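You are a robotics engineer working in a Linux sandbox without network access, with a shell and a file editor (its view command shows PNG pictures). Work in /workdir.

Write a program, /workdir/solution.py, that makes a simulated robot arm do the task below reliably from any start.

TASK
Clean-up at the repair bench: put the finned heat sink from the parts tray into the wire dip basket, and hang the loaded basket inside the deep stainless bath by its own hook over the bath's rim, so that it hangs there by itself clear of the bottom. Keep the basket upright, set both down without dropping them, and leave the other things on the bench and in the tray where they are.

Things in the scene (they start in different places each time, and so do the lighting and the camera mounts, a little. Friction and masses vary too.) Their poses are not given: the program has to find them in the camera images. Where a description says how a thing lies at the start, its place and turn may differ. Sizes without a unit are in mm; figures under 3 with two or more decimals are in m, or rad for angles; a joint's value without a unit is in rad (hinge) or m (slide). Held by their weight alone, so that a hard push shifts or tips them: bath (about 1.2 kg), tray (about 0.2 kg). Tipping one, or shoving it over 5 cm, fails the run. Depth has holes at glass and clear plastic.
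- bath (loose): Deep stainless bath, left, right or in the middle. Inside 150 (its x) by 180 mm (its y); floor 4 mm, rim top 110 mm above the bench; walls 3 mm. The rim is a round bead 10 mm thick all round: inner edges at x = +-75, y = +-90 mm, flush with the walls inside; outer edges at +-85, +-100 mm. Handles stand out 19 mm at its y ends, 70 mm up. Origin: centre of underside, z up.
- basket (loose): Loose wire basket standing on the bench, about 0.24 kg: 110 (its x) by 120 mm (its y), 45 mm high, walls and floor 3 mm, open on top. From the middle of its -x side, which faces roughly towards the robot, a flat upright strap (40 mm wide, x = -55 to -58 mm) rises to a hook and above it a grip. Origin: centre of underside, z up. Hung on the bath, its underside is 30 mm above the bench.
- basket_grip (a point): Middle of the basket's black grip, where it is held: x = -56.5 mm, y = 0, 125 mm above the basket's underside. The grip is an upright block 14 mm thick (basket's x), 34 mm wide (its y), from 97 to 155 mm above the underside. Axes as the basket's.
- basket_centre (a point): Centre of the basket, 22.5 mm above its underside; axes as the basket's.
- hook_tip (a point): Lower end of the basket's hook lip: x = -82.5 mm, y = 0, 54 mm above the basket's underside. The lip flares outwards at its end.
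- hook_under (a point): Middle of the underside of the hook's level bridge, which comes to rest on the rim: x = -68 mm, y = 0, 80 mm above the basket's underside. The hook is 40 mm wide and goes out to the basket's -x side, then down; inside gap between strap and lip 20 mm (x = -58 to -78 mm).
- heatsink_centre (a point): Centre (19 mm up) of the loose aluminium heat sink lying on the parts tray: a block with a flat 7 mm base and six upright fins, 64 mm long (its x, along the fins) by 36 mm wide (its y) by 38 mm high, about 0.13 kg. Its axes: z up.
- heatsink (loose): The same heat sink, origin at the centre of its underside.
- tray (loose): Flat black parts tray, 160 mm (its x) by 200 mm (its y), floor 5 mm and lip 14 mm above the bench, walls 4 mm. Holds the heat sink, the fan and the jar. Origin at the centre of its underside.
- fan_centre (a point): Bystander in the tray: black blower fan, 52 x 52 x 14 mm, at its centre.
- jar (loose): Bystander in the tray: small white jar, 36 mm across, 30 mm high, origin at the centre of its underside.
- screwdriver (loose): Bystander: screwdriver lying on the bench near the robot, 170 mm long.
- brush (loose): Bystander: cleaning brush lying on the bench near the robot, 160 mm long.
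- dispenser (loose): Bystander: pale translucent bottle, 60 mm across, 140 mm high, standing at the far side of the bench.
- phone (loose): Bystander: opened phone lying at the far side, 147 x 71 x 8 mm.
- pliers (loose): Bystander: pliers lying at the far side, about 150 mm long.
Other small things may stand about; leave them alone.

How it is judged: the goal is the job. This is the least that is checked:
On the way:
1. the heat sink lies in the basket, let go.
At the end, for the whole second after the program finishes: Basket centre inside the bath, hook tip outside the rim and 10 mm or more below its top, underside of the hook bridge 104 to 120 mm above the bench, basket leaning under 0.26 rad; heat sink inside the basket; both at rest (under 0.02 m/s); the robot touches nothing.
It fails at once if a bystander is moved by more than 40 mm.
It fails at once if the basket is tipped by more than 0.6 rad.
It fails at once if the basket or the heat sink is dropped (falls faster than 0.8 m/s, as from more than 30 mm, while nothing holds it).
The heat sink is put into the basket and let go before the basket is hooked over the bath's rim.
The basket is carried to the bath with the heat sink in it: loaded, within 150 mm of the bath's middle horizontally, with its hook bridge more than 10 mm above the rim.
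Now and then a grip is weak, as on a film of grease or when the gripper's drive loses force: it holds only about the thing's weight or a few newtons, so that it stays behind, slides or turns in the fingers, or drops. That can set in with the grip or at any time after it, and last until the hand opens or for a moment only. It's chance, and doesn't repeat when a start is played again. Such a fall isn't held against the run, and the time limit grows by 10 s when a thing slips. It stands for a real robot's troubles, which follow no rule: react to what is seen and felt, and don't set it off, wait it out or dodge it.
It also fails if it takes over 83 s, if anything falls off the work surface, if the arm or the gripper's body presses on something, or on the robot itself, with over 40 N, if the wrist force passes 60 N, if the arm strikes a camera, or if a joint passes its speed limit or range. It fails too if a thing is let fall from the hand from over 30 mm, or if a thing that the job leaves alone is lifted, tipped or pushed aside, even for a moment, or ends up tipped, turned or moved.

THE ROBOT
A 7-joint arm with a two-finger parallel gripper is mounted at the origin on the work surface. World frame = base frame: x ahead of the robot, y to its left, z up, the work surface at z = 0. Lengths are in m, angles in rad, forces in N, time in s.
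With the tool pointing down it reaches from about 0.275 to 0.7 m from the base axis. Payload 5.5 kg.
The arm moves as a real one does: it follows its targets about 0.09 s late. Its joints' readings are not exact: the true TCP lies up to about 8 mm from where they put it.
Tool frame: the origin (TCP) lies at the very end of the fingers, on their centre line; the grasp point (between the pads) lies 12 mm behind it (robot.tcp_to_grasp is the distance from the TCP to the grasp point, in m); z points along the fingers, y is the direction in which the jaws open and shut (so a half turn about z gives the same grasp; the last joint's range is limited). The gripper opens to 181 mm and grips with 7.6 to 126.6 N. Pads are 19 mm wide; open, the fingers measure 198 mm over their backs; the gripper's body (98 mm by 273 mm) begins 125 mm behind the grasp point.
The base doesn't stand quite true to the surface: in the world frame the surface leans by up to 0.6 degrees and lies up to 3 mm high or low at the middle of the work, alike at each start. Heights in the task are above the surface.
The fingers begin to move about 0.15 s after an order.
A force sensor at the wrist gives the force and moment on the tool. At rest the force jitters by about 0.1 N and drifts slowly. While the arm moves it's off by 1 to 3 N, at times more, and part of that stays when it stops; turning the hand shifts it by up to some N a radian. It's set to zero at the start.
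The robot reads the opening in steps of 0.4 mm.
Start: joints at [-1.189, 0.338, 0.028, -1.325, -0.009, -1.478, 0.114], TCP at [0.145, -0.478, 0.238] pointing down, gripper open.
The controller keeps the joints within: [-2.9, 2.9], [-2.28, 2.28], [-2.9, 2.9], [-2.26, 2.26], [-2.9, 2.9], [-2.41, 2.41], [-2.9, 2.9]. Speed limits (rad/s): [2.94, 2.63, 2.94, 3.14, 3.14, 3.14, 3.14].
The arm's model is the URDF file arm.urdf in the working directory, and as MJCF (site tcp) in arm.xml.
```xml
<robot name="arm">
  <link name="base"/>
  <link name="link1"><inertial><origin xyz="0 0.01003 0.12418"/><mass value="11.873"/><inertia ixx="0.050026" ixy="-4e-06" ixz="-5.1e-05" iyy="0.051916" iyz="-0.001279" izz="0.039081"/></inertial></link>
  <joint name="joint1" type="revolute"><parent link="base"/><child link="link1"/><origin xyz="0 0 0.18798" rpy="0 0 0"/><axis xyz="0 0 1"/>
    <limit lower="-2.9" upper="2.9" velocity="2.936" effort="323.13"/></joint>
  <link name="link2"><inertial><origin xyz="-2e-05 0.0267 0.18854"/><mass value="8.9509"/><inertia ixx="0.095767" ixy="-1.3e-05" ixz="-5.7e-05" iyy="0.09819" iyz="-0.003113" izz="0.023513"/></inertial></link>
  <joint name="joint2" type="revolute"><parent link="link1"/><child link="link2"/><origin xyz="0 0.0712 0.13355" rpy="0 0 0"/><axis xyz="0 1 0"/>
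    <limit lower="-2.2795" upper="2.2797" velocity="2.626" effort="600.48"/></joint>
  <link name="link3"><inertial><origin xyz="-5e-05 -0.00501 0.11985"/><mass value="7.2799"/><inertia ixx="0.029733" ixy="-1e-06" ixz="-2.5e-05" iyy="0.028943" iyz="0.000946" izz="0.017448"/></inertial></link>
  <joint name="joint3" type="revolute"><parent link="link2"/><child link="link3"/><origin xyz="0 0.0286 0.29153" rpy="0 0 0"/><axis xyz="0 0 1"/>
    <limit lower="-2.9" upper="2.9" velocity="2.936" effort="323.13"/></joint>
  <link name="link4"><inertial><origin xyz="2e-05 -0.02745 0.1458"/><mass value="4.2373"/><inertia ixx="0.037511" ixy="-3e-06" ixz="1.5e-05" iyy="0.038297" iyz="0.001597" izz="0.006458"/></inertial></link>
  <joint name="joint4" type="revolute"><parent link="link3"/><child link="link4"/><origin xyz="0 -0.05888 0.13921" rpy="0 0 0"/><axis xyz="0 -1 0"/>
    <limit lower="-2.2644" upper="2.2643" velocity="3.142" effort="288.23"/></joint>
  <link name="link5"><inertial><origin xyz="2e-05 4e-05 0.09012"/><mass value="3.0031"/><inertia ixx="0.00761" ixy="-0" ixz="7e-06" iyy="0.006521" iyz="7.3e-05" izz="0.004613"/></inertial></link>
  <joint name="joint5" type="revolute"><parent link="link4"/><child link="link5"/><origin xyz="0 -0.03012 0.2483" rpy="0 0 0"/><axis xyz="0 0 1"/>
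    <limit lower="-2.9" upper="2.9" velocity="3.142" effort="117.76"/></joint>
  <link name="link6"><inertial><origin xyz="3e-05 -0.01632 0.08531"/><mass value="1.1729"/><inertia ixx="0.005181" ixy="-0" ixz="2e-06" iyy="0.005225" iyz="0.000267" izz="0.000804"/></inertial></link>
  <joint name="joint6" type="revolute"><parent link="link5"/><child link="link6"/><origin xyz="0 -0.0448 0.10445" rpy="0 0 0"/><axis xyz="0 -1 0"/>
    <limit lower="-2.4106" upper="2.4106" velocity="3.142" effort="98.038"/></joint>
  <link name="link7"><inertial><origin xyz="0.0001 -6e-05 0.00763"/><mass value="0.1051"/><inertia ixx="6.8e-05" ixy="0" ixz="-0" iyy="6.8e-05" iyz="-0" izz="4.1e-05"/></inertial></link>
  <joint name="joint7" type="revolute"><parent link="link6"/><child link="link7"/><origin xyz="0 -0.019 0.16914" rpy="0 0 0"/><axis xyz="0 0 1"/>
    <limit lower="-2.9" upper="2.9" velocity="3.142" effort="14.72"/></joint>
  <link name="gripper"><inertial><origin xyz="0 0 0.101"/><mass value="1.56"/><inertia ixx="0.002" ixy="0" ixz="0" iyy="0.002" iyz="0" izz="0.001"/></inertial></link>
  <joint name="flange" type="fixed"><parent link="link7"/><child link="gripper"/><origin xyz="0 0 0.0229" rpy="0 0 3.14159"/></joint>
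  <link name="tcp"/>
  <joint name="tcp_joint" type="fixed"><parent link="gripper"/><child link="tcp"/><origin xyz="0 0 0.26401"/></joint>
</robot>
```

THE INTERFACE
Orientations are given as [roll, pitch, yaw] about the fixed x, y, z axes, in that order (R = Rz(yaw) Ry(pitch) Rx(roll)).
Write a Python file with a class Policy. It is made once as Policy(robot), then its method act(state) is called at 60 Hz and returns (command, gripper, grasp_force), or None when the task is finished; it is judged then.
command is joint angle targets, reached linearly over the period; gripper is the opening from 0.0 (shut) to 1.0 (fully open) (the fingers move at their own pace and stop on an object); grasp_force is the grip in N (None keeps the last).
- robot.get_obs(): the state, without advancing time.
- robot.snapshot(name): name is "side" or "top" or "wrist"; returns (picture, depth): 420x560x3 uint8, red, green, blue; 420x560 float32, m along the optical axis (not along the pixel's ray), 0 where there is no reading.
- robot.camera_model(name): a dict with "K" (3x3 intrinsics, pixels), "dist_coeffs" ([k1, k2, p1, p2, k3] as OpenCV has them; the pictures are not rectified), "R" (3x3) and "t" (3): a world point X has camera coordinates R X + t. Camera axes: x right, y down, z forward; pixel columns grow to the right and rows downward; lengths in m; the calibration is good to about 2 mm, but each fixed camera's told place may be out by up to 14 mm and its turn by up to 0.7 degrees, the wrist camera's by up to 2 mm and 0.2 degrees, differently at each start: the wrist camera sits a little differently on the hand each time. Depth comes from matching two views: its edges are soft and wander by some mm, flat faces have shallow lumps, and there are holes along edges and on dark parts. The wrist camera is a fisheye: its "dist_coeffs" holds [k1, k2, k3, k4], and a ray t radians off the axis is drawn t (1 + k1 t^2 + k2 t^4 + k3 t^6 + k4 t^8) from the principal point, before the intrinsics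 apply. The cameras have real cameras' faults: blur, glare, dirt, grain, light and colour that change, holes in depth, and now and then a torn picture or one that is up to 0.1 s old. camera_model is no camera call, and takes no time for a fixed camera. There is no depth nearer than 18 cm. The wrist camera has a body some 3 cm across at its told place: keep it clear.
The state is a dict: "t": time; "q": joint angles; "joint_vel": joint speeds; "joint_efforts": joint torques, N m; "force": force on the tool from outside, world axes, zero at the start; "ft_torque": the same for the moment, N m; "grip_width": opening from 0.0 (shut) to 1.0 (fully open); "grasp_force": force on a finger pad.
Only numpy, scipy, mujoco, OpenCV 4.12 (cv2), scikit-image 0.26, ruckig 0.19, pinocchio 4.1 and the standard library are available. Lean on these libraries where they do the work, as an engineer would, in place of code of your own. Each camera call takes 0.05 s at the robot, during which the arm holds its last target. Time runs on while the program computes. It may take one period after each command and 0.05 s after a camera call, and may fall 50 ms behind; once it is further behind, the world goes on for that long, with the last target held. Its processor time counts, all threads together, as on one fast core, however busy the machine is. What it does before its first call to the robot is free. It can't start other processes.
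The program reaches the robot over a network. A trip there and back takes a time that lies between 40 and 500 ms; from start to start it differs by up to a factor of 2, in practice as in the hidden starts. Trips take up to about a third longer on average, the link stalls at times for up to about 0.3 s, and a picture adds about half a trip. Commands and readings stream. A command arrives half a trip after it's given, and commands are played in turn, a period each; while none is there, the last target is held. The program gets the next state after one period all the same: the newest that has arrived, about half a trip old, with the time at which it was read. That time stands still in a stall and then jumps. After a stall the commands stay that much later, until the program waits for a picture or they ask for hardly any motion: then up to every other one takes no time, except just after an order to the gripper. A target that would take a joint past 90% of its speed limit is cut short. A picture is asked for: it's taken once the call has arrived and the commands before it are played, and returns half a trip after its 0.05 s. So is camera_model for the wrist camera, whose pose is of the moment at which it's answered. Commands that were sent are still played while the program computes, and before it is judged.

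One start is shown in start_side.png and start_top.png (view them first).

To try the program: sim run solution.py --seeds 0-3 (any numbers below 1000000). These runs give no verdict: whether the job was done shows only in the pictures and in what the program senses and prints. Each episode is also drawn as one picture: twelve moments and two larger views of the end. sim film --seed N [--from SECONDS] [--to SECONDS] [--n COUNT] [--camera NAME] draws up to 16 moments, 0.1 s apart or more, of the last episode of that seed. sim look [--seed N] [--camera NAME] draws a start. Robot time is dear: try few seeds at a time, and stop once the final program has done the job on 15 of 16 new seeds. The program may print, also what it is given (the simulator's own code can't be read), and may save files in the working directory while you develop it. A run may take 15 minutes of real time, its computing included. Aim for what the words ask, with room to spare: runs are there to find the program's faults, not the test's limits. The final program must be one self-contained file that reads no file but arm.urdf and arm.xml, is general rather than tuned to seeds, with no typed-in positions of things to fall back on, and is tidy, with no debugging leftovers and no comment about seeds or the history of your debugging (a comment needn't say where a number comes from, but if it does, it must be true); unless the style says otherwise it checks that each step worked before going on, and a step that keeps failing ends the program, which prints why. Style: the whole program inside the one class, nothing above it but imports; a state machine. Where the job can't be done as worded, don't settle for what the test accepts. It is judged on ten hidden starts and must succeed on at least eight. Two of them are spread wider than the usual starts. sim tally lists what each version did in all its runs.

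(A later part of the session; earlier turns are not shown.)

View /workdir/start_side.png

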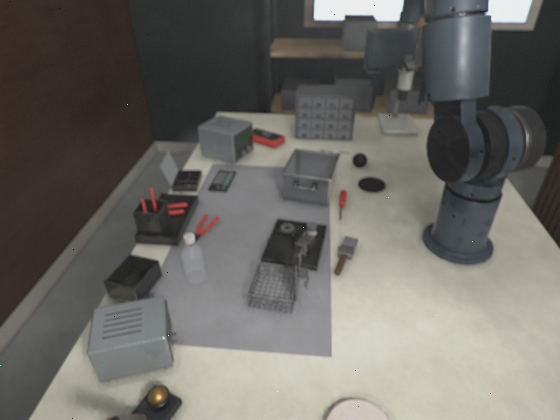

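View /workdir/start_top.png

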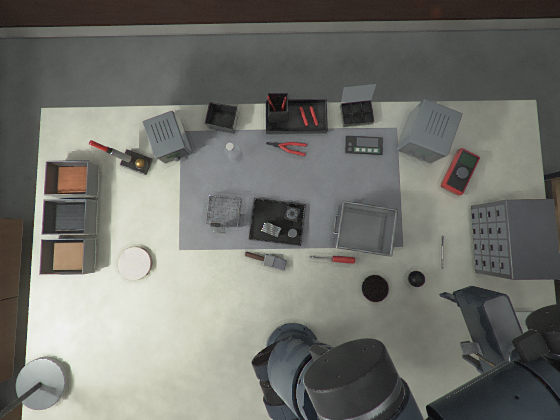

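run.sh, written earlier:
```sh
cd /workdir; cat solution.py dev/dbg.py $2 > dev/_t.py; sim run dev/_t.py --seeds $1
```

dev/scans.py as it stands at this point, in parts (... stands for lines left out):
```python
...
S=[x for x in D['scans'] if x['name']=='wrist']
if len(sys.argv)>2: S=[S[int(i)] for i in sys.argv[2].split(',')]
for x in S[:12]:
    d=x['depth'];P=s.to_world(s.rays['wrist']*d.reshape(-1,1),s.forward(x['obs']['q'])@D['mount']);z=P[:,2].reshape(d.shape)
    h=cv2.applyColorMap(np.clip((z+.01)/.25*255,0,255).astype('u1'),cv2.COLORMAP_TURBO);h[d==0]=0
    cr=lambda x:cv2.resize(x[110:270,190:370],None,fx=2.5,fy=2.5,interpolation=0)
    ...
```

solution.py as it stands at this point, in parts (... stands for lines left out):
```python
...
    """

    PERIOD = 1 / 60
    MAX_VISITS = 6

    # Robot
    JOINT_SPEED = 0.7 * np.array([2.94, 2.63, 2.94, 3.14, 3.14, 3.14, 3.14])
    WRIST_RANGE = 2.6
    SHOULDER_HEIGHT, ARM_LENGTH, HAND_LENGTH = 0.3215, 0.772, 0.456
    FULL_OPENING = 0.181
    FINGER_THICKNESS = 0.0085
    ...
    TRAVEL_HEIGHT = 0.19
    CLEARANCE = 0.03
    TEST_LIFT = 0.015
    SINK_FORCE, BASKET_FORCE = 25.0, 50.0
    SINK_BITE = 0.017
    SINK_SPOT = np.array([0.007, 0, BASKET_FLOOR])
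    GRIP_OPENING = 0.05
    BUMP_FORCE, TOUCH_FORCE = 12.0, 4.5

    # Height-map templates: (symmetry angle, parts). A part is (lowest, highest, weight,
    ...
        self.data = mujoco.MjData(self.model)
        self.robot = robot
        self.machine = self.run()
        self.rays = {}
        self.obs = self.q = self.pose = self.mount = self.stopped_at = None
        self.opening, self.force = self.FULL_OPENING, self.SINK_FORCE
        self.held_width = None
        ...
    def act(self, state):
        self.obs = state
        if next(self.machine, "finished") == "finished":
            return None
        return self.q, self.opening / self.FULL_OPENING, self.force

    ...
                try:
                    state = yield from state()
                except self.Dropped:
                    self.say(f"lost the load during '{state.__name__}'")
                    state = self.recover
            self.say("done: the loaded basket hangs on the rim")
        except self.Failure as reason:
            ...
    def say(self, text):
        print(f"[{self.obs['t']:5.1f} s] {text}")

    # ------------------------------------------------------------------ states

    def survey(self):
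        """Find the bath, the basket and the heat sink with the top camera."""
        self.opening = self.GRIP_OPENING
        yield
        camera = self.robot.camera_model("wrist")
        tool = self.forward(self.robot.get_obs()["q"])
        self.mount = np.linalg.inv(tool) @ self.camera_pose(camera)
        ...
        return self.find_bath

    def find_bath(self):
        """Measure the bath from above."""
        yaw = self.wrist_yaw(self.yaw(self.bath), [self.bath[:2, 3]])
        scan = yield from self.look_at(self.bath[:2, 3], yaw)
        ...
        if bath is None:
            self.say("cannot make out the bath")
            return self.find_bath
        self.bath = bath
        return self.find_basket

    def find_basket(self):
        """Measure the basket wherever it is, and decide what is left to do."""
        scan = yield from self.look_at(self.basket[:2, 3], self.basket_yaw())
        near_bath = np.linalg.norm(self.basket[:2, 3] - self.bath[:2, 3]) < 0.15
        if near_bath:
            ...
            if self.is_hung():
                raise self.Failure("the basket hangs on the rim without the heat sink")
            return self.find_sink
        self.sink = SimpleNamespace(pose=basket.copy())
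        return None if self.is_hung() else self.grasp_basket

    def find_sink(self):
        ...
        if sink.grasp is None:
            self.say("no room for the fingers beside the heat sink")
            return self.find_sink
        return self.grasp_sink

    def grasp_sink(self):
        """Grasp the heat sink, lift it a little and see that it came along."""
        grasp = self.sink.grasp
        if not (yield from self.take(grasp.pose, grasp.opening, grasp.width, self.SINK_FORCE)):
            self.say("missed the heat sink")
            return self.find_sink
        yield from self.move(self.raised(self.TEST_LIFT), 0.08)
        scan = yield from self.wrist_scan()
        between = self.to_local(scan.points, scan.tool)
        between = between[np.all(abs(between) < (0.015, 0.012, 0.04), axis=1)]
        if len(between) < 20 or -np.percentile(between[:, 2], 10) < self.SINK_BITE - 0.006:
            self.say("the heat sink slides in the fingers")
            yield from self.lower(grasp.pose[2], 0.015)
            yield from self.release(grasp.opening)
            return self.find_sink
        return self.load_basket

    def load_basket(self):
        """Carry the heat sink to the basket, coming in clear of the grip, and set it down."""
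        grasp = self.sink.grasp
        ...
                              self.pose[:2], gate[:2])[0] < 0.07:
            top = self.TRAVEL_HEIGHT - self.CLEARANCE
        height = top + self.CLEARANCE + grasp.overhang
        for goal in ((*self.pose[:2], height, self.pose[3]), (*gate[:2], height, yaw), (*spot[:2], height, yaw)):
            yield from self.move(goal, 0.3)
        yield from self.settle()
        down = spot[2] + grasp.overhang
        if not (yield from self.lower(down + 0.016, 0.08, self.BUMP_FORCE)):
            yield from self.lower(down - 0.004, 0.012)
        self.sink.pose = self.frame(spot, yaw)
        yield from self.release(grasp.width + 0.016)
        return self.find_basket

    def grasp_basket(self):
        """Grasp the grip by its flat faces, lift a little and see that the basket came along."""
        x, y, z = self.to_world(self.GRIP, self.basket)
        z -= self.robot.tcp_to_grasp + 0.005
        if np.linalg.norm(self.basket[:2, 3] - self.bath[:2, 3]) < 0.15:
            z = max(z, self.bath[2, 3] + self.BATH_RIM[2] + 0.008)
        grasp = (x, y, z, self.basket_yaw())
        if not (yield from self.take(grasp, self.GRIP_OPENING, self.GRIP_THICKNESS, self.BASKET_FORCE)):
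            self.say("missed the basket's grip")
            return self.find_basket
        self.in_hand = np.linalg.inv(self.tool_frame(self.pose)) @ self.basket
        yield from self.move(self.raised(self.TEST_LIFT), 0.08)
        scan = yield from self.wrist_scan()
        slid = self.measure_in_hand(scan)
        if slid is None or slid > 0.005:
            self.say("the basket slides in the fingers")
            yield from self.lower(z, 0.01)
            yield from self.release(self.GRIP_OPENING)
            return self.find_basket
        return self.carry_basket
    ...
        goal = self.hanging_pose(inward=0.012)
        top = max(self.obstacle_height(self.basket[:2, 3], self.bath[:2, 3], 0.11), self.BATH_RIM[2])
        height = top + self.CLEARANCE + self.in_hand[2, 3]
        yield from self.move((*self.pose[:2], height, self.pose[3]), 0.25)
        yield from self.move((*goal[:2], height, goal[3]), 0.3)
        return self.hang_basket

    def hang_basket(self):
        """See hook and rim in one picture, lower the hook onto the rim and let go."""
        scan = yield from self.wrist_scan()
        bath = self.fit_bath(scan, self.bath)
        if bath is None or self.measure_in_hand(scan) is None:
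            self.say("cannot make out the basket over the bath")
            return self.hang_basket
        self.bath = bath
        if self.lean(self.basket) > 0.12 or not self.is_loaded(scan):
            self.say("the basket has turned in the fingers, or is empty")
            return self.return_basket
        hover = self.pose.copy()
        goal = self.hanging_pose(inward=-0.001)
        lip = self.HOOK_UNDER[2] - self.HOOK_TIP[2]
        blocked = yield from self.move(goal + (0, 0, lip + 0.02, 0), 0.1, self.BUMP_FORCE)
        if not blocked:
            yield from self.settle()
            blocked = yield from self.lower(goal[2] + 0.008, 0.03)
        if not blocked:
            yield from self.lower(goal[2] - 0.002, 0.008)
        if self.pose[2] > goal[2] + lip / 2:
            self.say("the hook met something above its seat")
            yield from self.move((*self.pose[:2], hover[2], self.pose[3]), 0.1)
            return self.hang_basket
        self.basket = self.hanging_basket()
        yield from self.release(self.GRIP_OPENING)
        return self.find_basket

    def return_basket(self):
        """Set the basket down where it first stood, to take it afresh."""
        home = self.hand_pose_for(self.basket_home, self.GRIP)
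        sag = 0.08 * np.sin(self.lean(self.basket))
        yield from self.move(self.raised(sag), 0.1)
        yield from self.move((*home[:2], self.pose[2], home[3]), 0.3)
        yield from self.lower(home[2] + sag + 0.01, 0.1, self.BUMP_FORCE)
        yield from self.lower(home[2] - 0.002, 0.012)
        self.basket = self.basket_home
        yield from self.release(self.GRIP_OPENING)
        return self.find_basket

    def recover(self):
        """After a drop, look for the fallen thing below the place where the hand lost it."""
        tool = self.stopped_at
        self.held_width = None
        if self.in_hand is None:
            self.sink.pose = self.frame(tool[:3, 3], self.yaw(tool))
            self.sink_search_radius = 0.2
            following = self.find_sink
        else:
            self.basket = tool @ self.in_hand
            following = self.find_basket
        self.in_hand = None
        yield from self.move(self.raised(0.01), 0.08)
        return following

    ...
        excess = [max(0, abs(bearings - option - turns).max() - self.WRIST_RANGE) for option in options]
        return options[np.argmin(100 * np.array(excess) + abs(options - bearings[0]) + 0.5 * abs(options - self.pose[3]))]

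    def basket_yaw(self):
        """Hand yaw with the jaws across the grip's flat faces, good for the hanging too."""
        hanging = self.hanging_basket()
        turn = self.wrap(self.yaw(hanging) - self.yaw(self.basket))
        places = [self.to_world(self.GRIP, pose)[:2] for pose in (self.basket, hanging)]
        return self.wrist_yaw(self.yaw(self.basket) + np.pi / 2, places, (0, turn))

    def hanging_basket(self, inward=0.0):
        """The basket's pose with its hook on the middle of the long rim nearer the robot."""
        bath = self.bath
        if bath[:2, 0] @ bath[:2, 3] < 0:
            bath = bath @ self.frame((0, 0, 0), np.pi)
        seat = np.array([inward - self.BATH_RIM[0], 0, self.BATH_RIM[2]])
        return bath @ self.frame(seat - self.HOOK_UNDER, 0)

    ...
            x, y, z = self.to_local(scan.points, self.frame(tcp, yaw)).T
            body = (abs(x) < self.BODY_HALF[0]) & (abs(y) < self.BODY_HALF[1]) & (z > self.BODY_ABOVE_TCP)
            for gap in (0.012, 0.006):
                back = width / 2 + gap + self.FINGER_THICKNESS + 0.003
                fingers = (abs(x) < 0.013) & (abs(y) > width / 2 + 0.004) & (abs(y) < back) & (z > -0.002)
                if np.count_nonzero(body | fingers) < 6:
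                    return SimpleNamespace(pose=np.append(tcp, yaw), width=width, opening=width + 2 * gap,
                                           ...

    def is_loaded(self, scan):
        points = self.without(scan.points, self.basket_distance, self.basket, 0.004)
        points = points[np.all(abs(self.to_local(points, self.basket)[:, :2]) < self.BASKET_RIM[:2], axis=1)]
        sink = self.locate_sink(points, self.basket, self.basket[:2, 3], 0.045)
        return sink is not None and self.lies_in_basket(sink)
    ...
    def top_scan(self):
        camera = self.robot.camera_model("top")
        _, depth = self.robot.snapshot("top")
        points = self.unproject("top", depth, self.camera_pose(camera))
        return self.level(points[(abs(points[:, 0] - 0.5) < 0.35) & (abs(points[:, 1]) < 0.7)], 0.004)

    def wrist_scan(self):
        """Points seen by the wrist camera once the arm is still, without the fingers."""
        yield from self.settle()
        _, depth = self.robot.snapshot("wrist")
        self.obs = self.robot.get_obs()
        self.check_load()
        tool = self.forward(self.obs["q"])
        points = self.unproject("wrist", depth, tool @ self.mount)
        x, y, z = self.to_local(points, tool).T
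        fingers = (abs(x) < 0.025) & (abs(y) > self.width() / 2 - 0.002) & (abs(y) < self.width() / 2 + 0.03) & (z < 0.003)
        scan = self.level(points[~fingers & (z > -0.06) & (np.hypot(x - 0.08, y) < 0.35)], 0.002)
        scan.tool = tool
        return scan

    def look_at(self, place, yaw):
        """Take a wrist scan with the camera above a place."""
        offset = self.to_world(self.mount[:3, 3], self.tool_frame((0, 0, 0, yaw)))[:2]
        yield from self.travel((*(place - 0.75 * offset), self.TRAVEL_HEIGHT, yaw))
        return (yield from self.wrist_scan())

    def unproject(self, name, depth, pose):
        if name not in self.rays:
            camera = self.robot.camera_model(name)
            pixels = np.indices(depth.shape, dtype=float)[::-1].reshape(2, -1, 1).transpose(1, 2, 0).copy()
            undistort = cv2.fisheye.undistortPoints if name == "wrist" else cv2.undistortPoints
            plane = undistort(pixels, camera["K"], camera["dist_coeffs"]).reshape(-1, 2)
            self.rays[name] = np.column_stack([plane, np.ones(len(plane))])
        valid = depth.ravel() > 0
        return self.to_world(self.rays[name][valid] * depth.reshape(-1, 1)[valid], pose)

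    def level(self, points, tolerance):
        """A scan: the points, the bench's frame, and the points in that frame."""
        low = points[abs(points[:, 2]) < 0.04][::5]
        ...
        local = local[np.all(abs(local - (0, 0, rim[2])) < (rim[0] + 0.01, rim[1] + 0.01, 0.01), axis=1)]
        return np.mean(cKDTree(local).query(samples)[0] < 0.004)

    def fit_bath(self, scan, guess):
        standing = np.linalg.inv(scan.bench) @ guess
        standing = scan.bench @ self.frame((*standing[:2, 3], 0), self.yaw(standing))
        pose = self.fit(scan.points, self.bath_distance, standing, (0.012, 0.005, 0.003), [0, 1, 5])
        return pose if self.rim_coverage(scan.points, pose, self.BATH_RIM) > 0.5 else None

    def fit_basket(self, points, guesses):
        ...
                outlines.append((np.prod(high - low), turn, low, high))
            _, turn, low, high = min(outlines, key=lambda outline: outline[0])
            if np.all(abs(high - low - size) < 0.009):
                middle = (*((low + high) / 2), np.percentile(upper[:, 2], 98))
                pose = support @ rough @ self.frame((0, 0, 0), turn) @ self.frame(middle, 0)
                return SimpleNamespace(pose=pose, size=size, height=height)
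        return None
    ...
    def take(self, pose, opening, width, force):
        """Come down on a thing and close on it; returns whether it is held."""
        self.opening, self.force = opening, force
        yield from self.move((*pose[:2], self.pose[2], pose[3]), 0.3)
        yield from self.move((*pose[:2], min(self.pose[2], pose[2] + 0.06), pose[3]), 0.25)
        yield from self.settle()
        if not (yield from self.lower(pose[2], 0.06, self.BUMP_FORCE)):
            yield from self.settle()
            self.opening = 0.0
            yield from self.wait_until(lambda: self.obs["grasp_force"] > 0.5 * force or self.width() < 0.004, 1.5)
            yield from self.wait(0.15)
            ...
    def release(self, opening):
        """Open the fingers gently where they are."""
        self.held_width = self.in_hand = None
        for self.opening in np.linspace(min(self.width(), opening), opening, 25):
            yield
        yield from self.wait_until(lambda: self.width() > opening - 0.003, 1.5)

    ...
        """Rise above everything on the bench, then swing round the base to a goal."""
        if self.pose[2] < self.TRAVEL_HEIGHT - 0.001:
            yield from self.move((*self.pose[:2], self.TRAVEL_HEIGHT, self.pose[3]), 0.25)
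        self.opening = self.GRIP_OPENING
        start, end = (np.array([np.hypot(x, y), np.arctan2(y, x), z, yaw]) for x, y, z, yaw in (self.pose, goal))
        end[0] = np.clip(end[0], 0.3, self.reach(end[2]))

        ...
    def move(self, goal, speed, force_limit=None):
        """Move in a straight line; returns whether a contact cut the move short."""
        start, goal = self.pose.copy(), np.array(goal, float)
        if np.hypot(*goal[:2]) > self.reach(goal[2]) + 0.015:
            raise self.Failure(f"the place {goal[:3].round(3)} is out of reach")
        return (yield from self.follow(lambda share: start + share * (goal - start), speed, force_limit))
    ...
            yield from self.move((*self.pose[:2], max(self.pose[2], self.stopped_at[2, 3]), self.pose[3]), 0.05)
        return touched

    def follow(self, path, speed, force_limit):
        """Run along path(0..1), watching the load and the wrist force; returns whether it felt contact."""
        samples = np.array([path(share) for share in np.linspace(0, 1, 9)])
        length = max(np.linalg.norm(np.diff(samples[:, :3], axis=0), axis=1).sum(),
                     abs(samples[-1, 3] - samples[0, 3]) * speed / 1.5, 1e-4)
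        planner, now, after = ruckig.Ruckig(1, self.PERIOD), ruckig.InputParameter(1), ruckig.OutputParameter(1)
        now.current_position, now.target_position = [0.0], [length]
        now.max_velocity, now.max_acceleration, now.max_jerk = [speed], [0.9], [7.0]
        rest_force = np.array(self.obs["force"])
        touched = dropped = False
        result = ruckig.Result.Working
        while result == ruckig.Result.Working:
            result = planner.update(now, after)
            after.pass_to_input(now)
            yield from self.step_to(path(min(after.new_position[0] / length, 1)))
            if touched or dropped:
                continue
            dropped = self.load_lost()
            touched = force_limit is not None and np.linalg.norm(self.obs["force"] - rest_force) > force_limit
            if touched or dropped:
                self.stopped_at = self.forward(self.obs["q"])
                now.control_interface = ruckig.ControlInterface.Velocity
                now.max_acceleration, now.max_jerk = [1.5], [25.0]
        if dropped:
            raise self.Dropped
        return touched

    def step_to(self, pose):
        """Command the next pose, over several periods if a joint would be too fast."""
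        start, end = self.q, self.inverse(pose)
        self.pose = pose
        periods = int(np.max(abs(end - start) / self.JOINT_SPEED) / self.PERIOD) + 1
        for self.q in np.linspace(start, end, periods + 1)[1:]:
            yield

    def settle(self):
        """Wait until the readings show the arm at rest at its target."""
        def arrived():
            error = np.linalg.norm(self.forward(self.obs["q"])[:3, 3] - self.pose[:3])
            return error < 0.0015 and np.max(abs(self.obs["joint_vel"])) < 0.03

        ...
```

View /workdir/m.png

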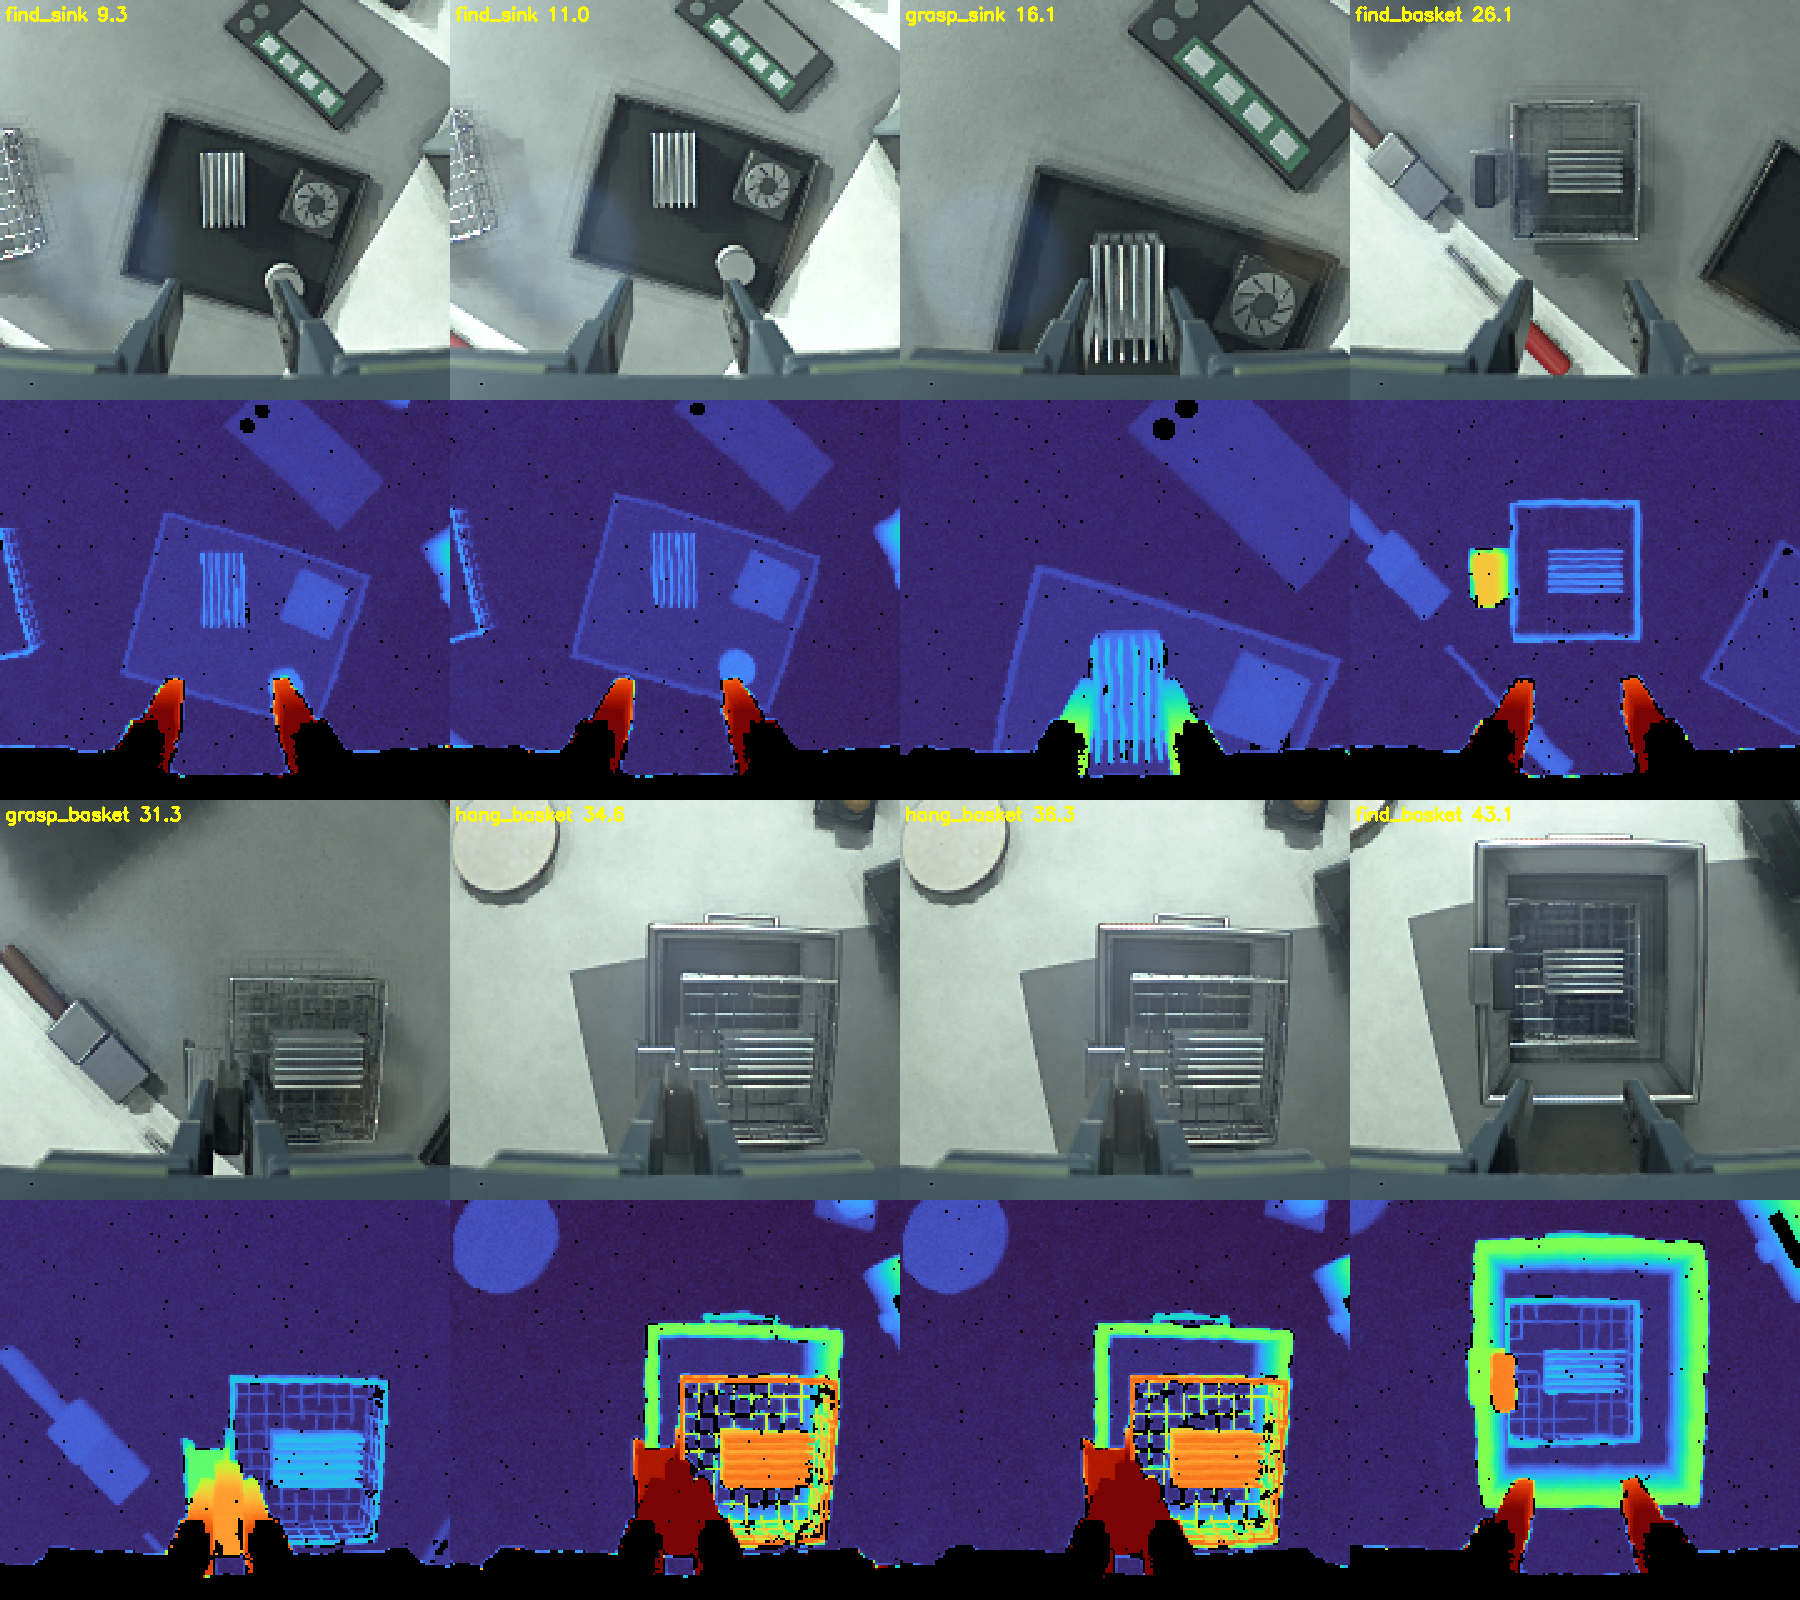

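```bash
cd /workdir; cat > dev/ed1.py <<'E'
import re
s=open('/workdir/solution.py').read()
def rep(a,b):
    global s
    assert s.count(a)==1,(s.count(a),a)
    s=s.replace(a,b)
def method(name,text):
    global s
    m=re.search(r'    def %s\(.*?(?=\n    def |\n    # ---|\n    @static)'%name,s,re.S); s=s[:m.start()]+text.strip('\n')+'\n'+s[m.end():]
rep("    MAX_VISITS = 6\n","    MAX_RETRIES, MAX_VISITS = 3, 15\n")
rep("WRIST_RANGE = 2.6","WRIST_RANGE = 2.7")
rep("0.3215, 0.772, 0.456","0.3215, 0.776, 0.456")
rep("    SINK_FORCE, BASKET_FORCE = 25.0, 50.0\n","""    SINK_FORCE, BASKET_FORCE = 20.0, 40.0
    # Lighter grips for setting down: the pads slide before the stiff arm can press hard.
    SINK_LIGHT_FORCE, BASKET_LIGHT_FORCE = 9.0, 15.0
""")
rep("GRIP_OPENING = 0.05","GRIP_OPENING, WIDE_OPENING = 0.05, 0.08")
rep("BUMP_FORCE, TOUCH_FORCE = 12.0, 4.5","BUMP_FORCE, TOUCH_FORCE = 9.0, 4.5\n    TOUCH_SPEED = 0.008")
rep("        self.rays = {}\n","        self.setbacks = Counter()\n        self.rays = {}\n")
rep("""                    self.say(f"lost the load during '{state.__name__}'")\n""","""                    self.setback("the load fell from the fingers")\n""")
rep("""    # ------------------------------------------------------------------ states""","""    def setback(self, what):
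        \"\"\"Report a step that did not work, and give up if it keeps happening.\"\"\"
        self.setbacks[what] += 1
        if self.setbacks[what] > self.MAX_RETRIES:
            raise self.Failure(f"again and again, {what}")
        self.say(what)

    # ------------------------------------------------------------------ states""")
s=re.sub(r'self\.say\("(the overview|cannot|no room|missed|the heat|the basket|the hook)',r'self.setback("\1',s)
rep("""        self.opening = self.GRIP_OPENING
        yield
        camera""","""        self.opening = self.WIDE_OPENING
        yield
        camera""")
rep('''"""Measure the bath from above."""''','''"""Measure the bath, and turn its frame so that its -x rim is the one to hang on."""''')
rep("""        self.bath = bath
        return self.find_basket
""","""        nearer = 0 if bath[:2, 0] @ bath[:2, 3] > 0 else np.pi
        for turn in (nearer, nearer + np.pi):
            self.bath = bath @ self.frame((0, 0, 0), turn)
            if self.wrist_excess(self.basket_yaw(), *self.basket_route()) == 0:
                break
        return self.find_basket
""")
rep("""        self.sink = SimpleNamespace(pose=basket.copy())
        return None""","""        return None""")
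method('grasp_sink','''
    def grasp_sink(self):
        """Grasp the heat sink, lift it a little and see that it came along."""
        grasp = self.sink.grasp
        if not (yield from self.take(grasp.pose, grasp.opening, grasp.width, self.SINK_FORCE)):
            self.setback("missed the heat sink")
            return self.find_sink
        yield from self.move(self.raised(self.TEST_LIFT), 0.06)
        scan = yield from self.wrist_scan()
        between = self.to_local(scan.points, scan.tool)
        between = between[np.all(abs(between) < (0.012, 0.012, 0.04), axis=1)]
        if len(between) < 20 or -np.percentile(between[:, 2], 5) < self.SINK_BITE - 0.005:
            self.setback("the heat sink slides in the fingers")
            yield from self.touch_down(grasp.pose[2], self.SINK_LIGHT_FORCE)
            yield from self.release(grasp.opening)
            return self.find_sink
        return self.load_basket
''')
rep("""        for goal in ((*self.pose[:2], height, self.pose[3]), (*gate[:2], height, yaw), (*spot[:2], height, yaw)):
            yield from self.move(goal, 0.3)
        yield from self.settle()
        down = spot[2] + grasp.overhang
        if not (yield from self.lower(down + 0.016, 0.08, self.BUMP_FORCE)):
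            yield from self.lower(down - 0.004, 0.012)
""","""        yield from self.rise(height)
        yield from self.move(self.within_reach((*gate[:2], height, yaw)), 0.3)
        yield from self.move((*spot[:2], min(height, self.ceiling(spot)), yaw), 0.2)
        down = spot[2] + grasp.overhang
        if not (yield from self.lower(down + 0.012, 0.08, self.BUMP_FORCE)):
            yield from self.touch_down(down - 0.005, self.SINK_LIGHT_FORCE)
""")
rep("""        self.in_hand = np.linalg.inv(self.tool_frame(self.pose)) @ self.basket
        yield from self.move(self.raised(self.TEST_LIFT), 0.08)
""","""        upright = self.frame(grip, self.yaw(self.basket)) @ self.frame(-self.GRIP, 0)
        self.in_hand = np.linalg.inv(self.tool_frame(self.pose)) @ upright
        yield from self.move(self.raised(self.TEST_LIFT), 0.06)
""")
rep("""        x, y, z = self.to_world(self.GRIP, self.basket)
""","""        x, y, z = grip = self.to_world(self.GRIP, self.basket)
""")
rep("            yield from self.lower(z, 0.01)\n","            yield from self.touch_down(z, self.BASKET_LIGHT_FORCE)\n")
rep("yield from self.move((*self.pose[:2], height, self.pose[3]), 0.25)\n        yield from self.move((*goal[:2], height, goal[3]), 0.3)","yield from self.rise(height)\n        yield from self.move((*goal[:2], height, goal[3]), 0.3)")
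method('hang_basket','''
    def hang_basket(self):
        """See hook and rim in one picture, lower the hook onto the rim and let go."""
        for _ in range(2):
            scan = yield from self.wrist_scan()
            if self.measure_in_hand(scan) is not None:
                break
        else:
            self.setback("cannot make out the basket in the hand")
            return self.return_basket
        if self.lean(self.basket) > 0.12 or not self.is_loaded(scan):
            self.setback("the basket has turned in the fingers, or is empty")
            return self.return_basket
        bath = self.fit_bath(self.past_basket(scan), self.bath, coverage=0.2)
        if bath is None:
            self.setback("cannot make out the bath under the basket")
            return self.hang_basket
        self.bath = bath
        hover, seat = self.pose[2], self.hanging_pose(inward=0)
        lip = self.HOOK_UNDER[2] - self.HOOK_TIP[2]
        blocked = yield from self.move(seat + (0, 0, lip + 0.015, 0), 0.1, self.BUMP_FORCE)
        if not blocked:
            self.force = self.BASKET_LIGHT_FORCE
            blocked = yield from self.lower(seat[2] + 0.005, 0.03, self.TOUCH_FORCE)
        if not blocked:
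            yield from self.touch_down(seat[2] - 0.004, self.BASKET_LIGHT_FORCE)
        if self.pose[2] > seat[2] + lip / 2:
            self.setback("the hook met something above its seat")
            self.force = self.BASKET_FORCE
            yield from self.rise(hover)
            return self.hang_basket
        self.basket = self.hanging_basket()
        yield from self.release(self.WIDE_OPENING)
        return self.find_basket
''')
rep("""        yield from self.move(self.raised(sag), 0.1)
        yield from self.move((*home[:2], self.pose[2], home[3]), 0.3)
        yield from self.lower(home[2] + sag + 0.01, 0.1, self.BUMP_FORCE)
        yield from self.lower(home[2] - 0.002, 0.012)
""","""        yield from self.rise(self.pose[2] + sag)
        yield from self.move(self.within_reach((*home[:2], self.pose[2], home[3])), 0.3)
        if not (yield from self.move(home + (0, 0, sag + 0.015, 0), 0.1, self.BUMP_FORCE)):
            yield from self.touch_down(home[2] - 0.002, self.BASKET_LIGHT_FORCE)
""")
method('recover','''
    def recover(self):
        """After a drop, look for what fell below the place where the hand lost it."""
        had_basket = self.in_hand is not None
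        if had_basket:
            self.basket = self.stopped_at @ self.in_hand
        place = (self.basket if had_basket else self.stopped_at)[:3, 3]
        self.sink.pose = self.frame(place, self.pose[3])
        self.sink_search_radius = 0.2
        self.held_width = self.in_hand = None
        yield from self.move(self.raised(0.01), 0.08)
        return self.find_basket if np.linalg.norm(place[:2] - self.basket[:2, 3]) < 0.2 else self.find_sink
''')
method('wrist_yaw','''
    def wrist_excess(self, yaw, places, turns):
        """How far the last joint would pass its range, with the hand turned by `turns` at `places`."""
        angles = [np.arctan2(y, x) + 0.05 / np.hypot(x, y) - yaw - turn for (x, y), turn in zip(places, turns)]
        return max(0, np.max(np.abs(angles)) - self.WRIST_RANGE)

    def wrist_yaw(self, yaw, places, turns=(0,)):
        """Of the hand yaws that give the same grasp, a near one that the last joint allows."""
        bearing = np.arctan2(places[0][1], places[0][0])
        return min(yaw + np.pi * np.arange(-3, 4), key=lambda option: (
            self.wrist_excess(option, places, turns), abs(option - bearing) + 0.5 * abs(option - self.pose[3])))

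    def basket_route(self):
        """Where the grip is and will be, and how far the hand has turned at each place."""
        poses = (self.basket, self.hanging_basket())
        return ([self.to_world(self.GRIP, pose)[:2] for pose in poses],
                [self.wrap(self.yaw(pose) - self.yaw(self.basket)) for pose in poses])
''')
method('basket_yaw','''
    def basket_yaw(self):
        """Hand yaw with the jaws across the grip's flat faces, good for the hanging too."""
        return self.wrist_yaw(self.yaw(self.basket) + np.pi / 2, *self.basket_route())
''')
method('hanging_basket','''
    def hanging_basket(self, inward=0.0):
        """The basket's pose with its hook on the middle of the bath's -x rim."""
        seat = np.array([inward - self.BATH_RIM[0], 0, self.BATH_RIM[2]])
        return self.bath @ self.frame(seat - self.HOOK_UNDER, 0)
''')
rep("back = width / 2 + gap + self.FINGER_THICKNESS + 0.003\n","back = width / 2 + gap + self.FINGER_THICKNESS + 0.003 + 0.1 * z\n")
rep("self.to_local(points, self.basket)[:, :2]) < self.BASKET_RIM[:2], axis=1)]","self.to_local(points, self.basket)[:, :2]) < self.BASKET_RIM[:2] - 0.003, axis=1)]")
rep("""        points = self.unproject("top", depth, self.camera_pose(camera))
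""","""        points = self.unproject("top", depth, self.camera_pose(camera))[depth > 0]
""")
method('wrist_scan','''
    def wrist_scan(self):
        """Points seen by the wrist camera once the arm is still, without the hand itself."""
        yield from self.settle()
        _, depth = self.robot.snapshot("wrist")
        self.obs = self.robot.get_obs()
        self.check_load()
        tool = self.forward(self.obs["q"])
        local = self.unproject("wrist", depth, self.mount)
        x, y, z = local.transpose(2, 0, 1)
        behind_pad = abs(y) - self.width() / 2
        fingers = (abs(x) < 0.02) & (behind_pad > -0.001) & (behind_pad < 0.03) & (z < 0.002)
        fingers = cv2.dilate(fingers.astype(np.uint8), np.ones((5, 5))) > 0
        past_body = x - self.mount[0, 3] > -0.46 * (z - self.mount[2, 3])
        keep = (depth > 0) & ~fingers & past_body & (np.hypot(x - self.mount[0, 3], y) < 0.35)
        scan = self.level(self.to_world(local[keep], tool), 0.002)
        scan.tool = tool
        return scan

    def past_basket(self, scan):
        """The scan without what is seen through the held basket, whose mesh spoils the depth."""
        local = self.to_local(scan.points, self.basket)
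        eye = self.to_local((scan.tool @ self.mount)[:3, 3], self.basket)
        hidden = np.zeros(len(local), bool)
        for height in (0, self.BASKET_HEIGHT):
            crossing = eye + (local - eye) * ((height - eye[2]) / (local[:, 2:] - eye[2]))
            hidden |= np.all(abs(crossing[:, :2]) < self.BASKET_RIM[:2] + 0.005, axis=1)
        return SimpleNamespace(points=scan.points[~hidden], bench=scan.bench)
''')
rep("self.travel((*(place - 0.75 * offset), self.TRAVEL_HEIGHT, yaw))","self.travel(place - 0.75 * offset, yaw)")
method('unproject','''
    def unproject(self, name, depth, pose):
        """The 3D point of each pixel of a depth picture taken from a pose."""
        if name not in self.rays:
            camera = self.robot.camera_model(name)
            pixels = np.dstack(np.indices(depth.shape, dtype=float)[::-1]).reshape(-1, 1, 2)
            undistort = cv2.fisheye.undistortPoints if name == "wrist" else cv2.undistortPoints
            plane = undistort(pixels, camera["K"], camera["dist_coeffs"]).reshape(*depth.shape, 2)
            self.rays[name] = np.dstack([plane, np.ones(depth.shape)])
        return self.to_world(self.rays[name] * depth[..., None], pose)
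''')
rep("def fit_bath(self, scan, guess):","def fit_bath(self, scan, guess, coverage=0.5):")
rep("self.BATH_RIM) > 0.5 else","self.BATH_RIM) > coverage else")
rep("""                middle = (*((low + high) / 2), np.percentile(upper[:, 2], 98))
""","""                middle = (low + high) / 2
                central = np.argsort(abs(upper[:, 0] - middle[0]))[:len(upper) // 2]
                middle = (*middle, np.percentile(upper[central, 2], 98))
""")
rep("""        yield from self.move((*pose[:2], self.pose[2], pose[3]), 0.3)
        yield from self.move((*pose[:2], min(self.pose[2], pose[2] + 0.06), pose[3]), 0.25)
        yield from self.settle()
        if not (yield from self.lower(pose[2], 0.06, self.BUMP_FORCE)):
            yield from self.settle()
""","""        yield from self.move((*pose[:2], min(self.pose[2], self.ceiling(pose)), pose[3]), 0.3)
        yield from self.move((*pose[:2], min(self.pose[2], pose[2] + 0.06), pose[3]), 0.25)
        yield from self.settle()
        if not (yield from self.lower(pose[2], 0.06, self.BUMP_FORCE)):
""")
rep("""        for self.opening in np.linspace(min(self.width(), opening), opening, 25):
""","""        for self.opening in np.append(np.arange(self.width(), opening, 0.07 * self.PERIOD), opening):
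""")
method('travel','''
    def travel(self, place, yaw):
        """Rise above everything on the bench, then swing round the base to a place."""
        yield from self.rise(self.TRAVEL_HEIGHT)
        self.opening = self.WIDE_OPENING
        goal = self.within_reach((*place, self.pose[2], yaw))
        start, end = (np.array([np.hypot(x, y), np.arctan2(y, x), z, turn]) for x, y, z, turn in (self.pose, goal))

        def path(share):
            radius, bearing, z, turn = start + share * (end - start)
            return np.array([radius * np.cos(bearing), radius * np.sin(bearing), z, turn])

        yield from self.follow(path, 0.5, None)

    def rise(self, height):
        if height > self.pose[2] + 0.001:
            yield from self.move(self.within_reach((*self.pose[:2], height, self.pose[3])), 0.2)
''')
rep("if np.hypot(*goal[:2]) > self.reach(goal[2]) + 0.015:","if goal[2] > self.ceiling(goal) + 0.011:")
method('lower','''
    def lower(self, height, speed, force_limit):
        return (yield from self.move((*self.pose[:2], height, self.pose[3]), speed, force_limit))

    def touch_down(self, height, grip_force):
        """Creep down with a light grip until the load is felt to stand, or to a lowest height."""
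        self.force = grip_force
        yield from self.lower(height, self.TOUCH_SPEED, self.TOUCH_FORCE)
''')
method('follow','''
    def follow(self, path, speed, force_limit):
        """Run along path(0..1) and watch the load; returns whether a contact cut the move short.

        With a force limit the move lasts until the delayed readings show its end, and
        after a contact the hand goes back to where that was first felt.
        """
        samples = np.array([path(share) for share in np.linspace(0, 1, 9)])
        length = max(np.linalg.norm(np.diff(samples[:, :3], axis=0), axis=1).sum(),
                     abs(samples[-1, 3] - samples[0, 3]) * speed / 1.5, 1e-4)
        planner, now, after = ruckig.Ruckig(1, self.PERIOD), ruckig.InputParameter(1), ruckig.OutputParameter(1)
        now.current_position, now.target_position = [0.0], [length]
        now.max_velocity, now.max_acceleration, now.max_jerk = [speed], [min(4 * speed, 0.9)], [6.0]
        rest_force = np.array(self.obs["force"])

        def touching():
            return force_limit is not None and np.linalg.norm(self.obs["force"] - rest_force) > force_limit

        touched = dropped = False
        result = ruckig.Result.Working
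        while result == ruckig.Result.Working:
            result = planner.update(now, after)
            after.pass_to_input(now)
            yield from self.step_to(path(min(after.new_position[0] / length, 1)))
            if not (touched or dropped):
                touched, dropped = touching(), self.load_lost()
                if touched or dropped:
                    self.stopped_at = self.forward(self.obs["q"])
                    now.control_interface = ruckig.ControlInterface.Velocity
                    now.max_acceleration, now.max_jerk = [1.5], [25.0]
        if dropped:
            raise self.Dropped
        if force_limit is not None and not touched:
            yield from self.wait_until(lambda: touching() or self.arrived(), 1.0)
            touched, self.stopped_at = touching(), self.forward(self.obs["q"])
        if touched:
            yield from self.move((*self.pose[:2], max(self.pose[2], self.stopped_at[2, 3]), self.pose[3]), 0.1)
        return touched
''')
method('settle','''
    def arrived(self):
        """Whether the readings show the arm at rest at its target."""
        error = np.linalg.norm(self.forward(self.obs["q"])[:3, 3] - self.pose[:3])
        return error < 0.0015 and np.max(abs(self.obs["joint_vel"])) < 0.03

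    def settle(self):
        yield from self.wait_until(self.arrived, 1.0)
''')
method('reach','''
    def ceiling(self, place):
        """Greatest height at which the tool can point down over a place."""
        above_shoulder = np.sqrt(max(self.ARM_LENGTH ** 2 - place[0] ** 2 - place[1] ** 2, 0))
        return self.SHOULDER_HEIGHT + above_shoulder - self.HAND_LENGTH

    def within_reach(self, pose):
        """The hand pose, moved along its radius as far as the arm's reach requires."""
        radius = np.hypot(*pose[:2])
        reach = np.sqrt(self.ARM_LENGTH ** 2 - (pose[2] + self.HAND_LENGTH - self.SHOULDER_HEIGHT) ** 2)
        return np.array([*(np.array(pose[:2]) * np.clip(radius, 0.28, reach) / radius), *pose[2:]])
''')
rep("""        self.sink.pose = self.frame(spot, yaw)
""","""        self.sink.pose = self.frame(spot, yaw)
""")
open('/workdir/solution.py','w').write(s)
E
python dev/ed1.py; sed -i "s/P=s.to_world(s.rays\['wrist'\]\*/P=s.to_world(s.rays['wrist'].reshape(-1,3)*/" dev/scans.py; bash dev/run.sh 1-4
```

```text
seed 1: ran (46.24 s, 1.47 s of it while the program computed)
  peaks (forces smoothed over 0.04 s; joint_speed as a share of its limit): {'wrist_N': 34.55, 'joint_speed': 0.6}
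  printed:
    final: tip [-93.1   1.   86. ] bridge [-74.9   0.9 109.6] lean 0.147 bath moved [ 2.9 -0.4]
    [ 44.7 s] done: the loaded basket hangs on the rim
    survey@0.0 find_bath@0.0 find_basket@3.5 find_sink@6.3 grasp_sink@9.9 load_basket@15.4 find_basket@25.1 grasp_basket@28.8 carry_basket@33.7 hang_basket@36.7 find_basket@42.7 data/r_086478.pkl
seed 2: ran (44.25 s, 1.49 s of it while the program computed)
  peaks (forces smoothed over 0.04 s; joint_speed as a share of its limit): {'wrist_N': 31.66, 'joint_speed': 0.6}
  printed:
    final: tip [-92.7  -0.   85.1] bridge [-74.5  -0.3 108.7] lean 0.147 bath moved [1.8 0.3]
    [ 42.7 s] done: the loaded basket hangs on the rim
    survey@0.0 find_bath@0.0 find_basket@4.4 find_sink@7.0 grasp_sink@9.2 load_basket@14.7 find_basket@21.7 grasp_basket@25.4 carry_basket@30.6 hang_basket@33.4 find_basket@40.2 data/r_240217.pkl
seed 3: ran (44.23 s, 1.46 s of it while the program computed)
  peaks (forces smoothed over 0.04 s; joint_speed as a share of its limit): {'wrist_N': 24.56, 'joint_speed': 0.5}
  printed:
    final: tip [-92.7   0.7  85. ] bridge [-74.5   0.7 108.6] lean 0.149 bath moved [-0.5 -1.5]
    [ 42.7 s] done: the loaded basket hangs on the rim
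    survey@0.0 find_bath@0.0 find_basket@3.1 find_sink@5.7 grasp_sink@9.2 load_basket@14.4 find_basket@24.1 grasp_basket@27.5 carry_basket@32.3 hang_basket@35.1 find_basket@40.9 data/r_147337.pkl
seed 4: ran (15.49 s, 1.07 s of it while the program computed)
  peaks (forces smoothed over 0.04 s; joint_speed as a share of its limit): {'wrist_N': 2.02, 'joint_speed': 0.34}
  printed:
    [  9.3 s] cannot make out the heat sink
    [ 10.8 s] cannot make out the heat sink
    [ 12.4 s] cannot make out the heat sink
    [ 14.0 s] giving up: again and again, cannot make out the heat sink
    survey@0.0 find_bath@0.0 find_basket@4.2 find_sink@6.6 find_sink@9.3 find_sink@10.8 find_sink@12.4 data/r_276092.pkl
seed 1 drawn, picture: /workdir/pics/film_10_1.png
seed 2 drawn, picture: /workdir/pics/film_10_2.png
seed 3 drawn, picture: /workdir/pics/film_10_3.png
seed 4 drawn, picture: /workdir/pics/film_10_4.png
4 run
```

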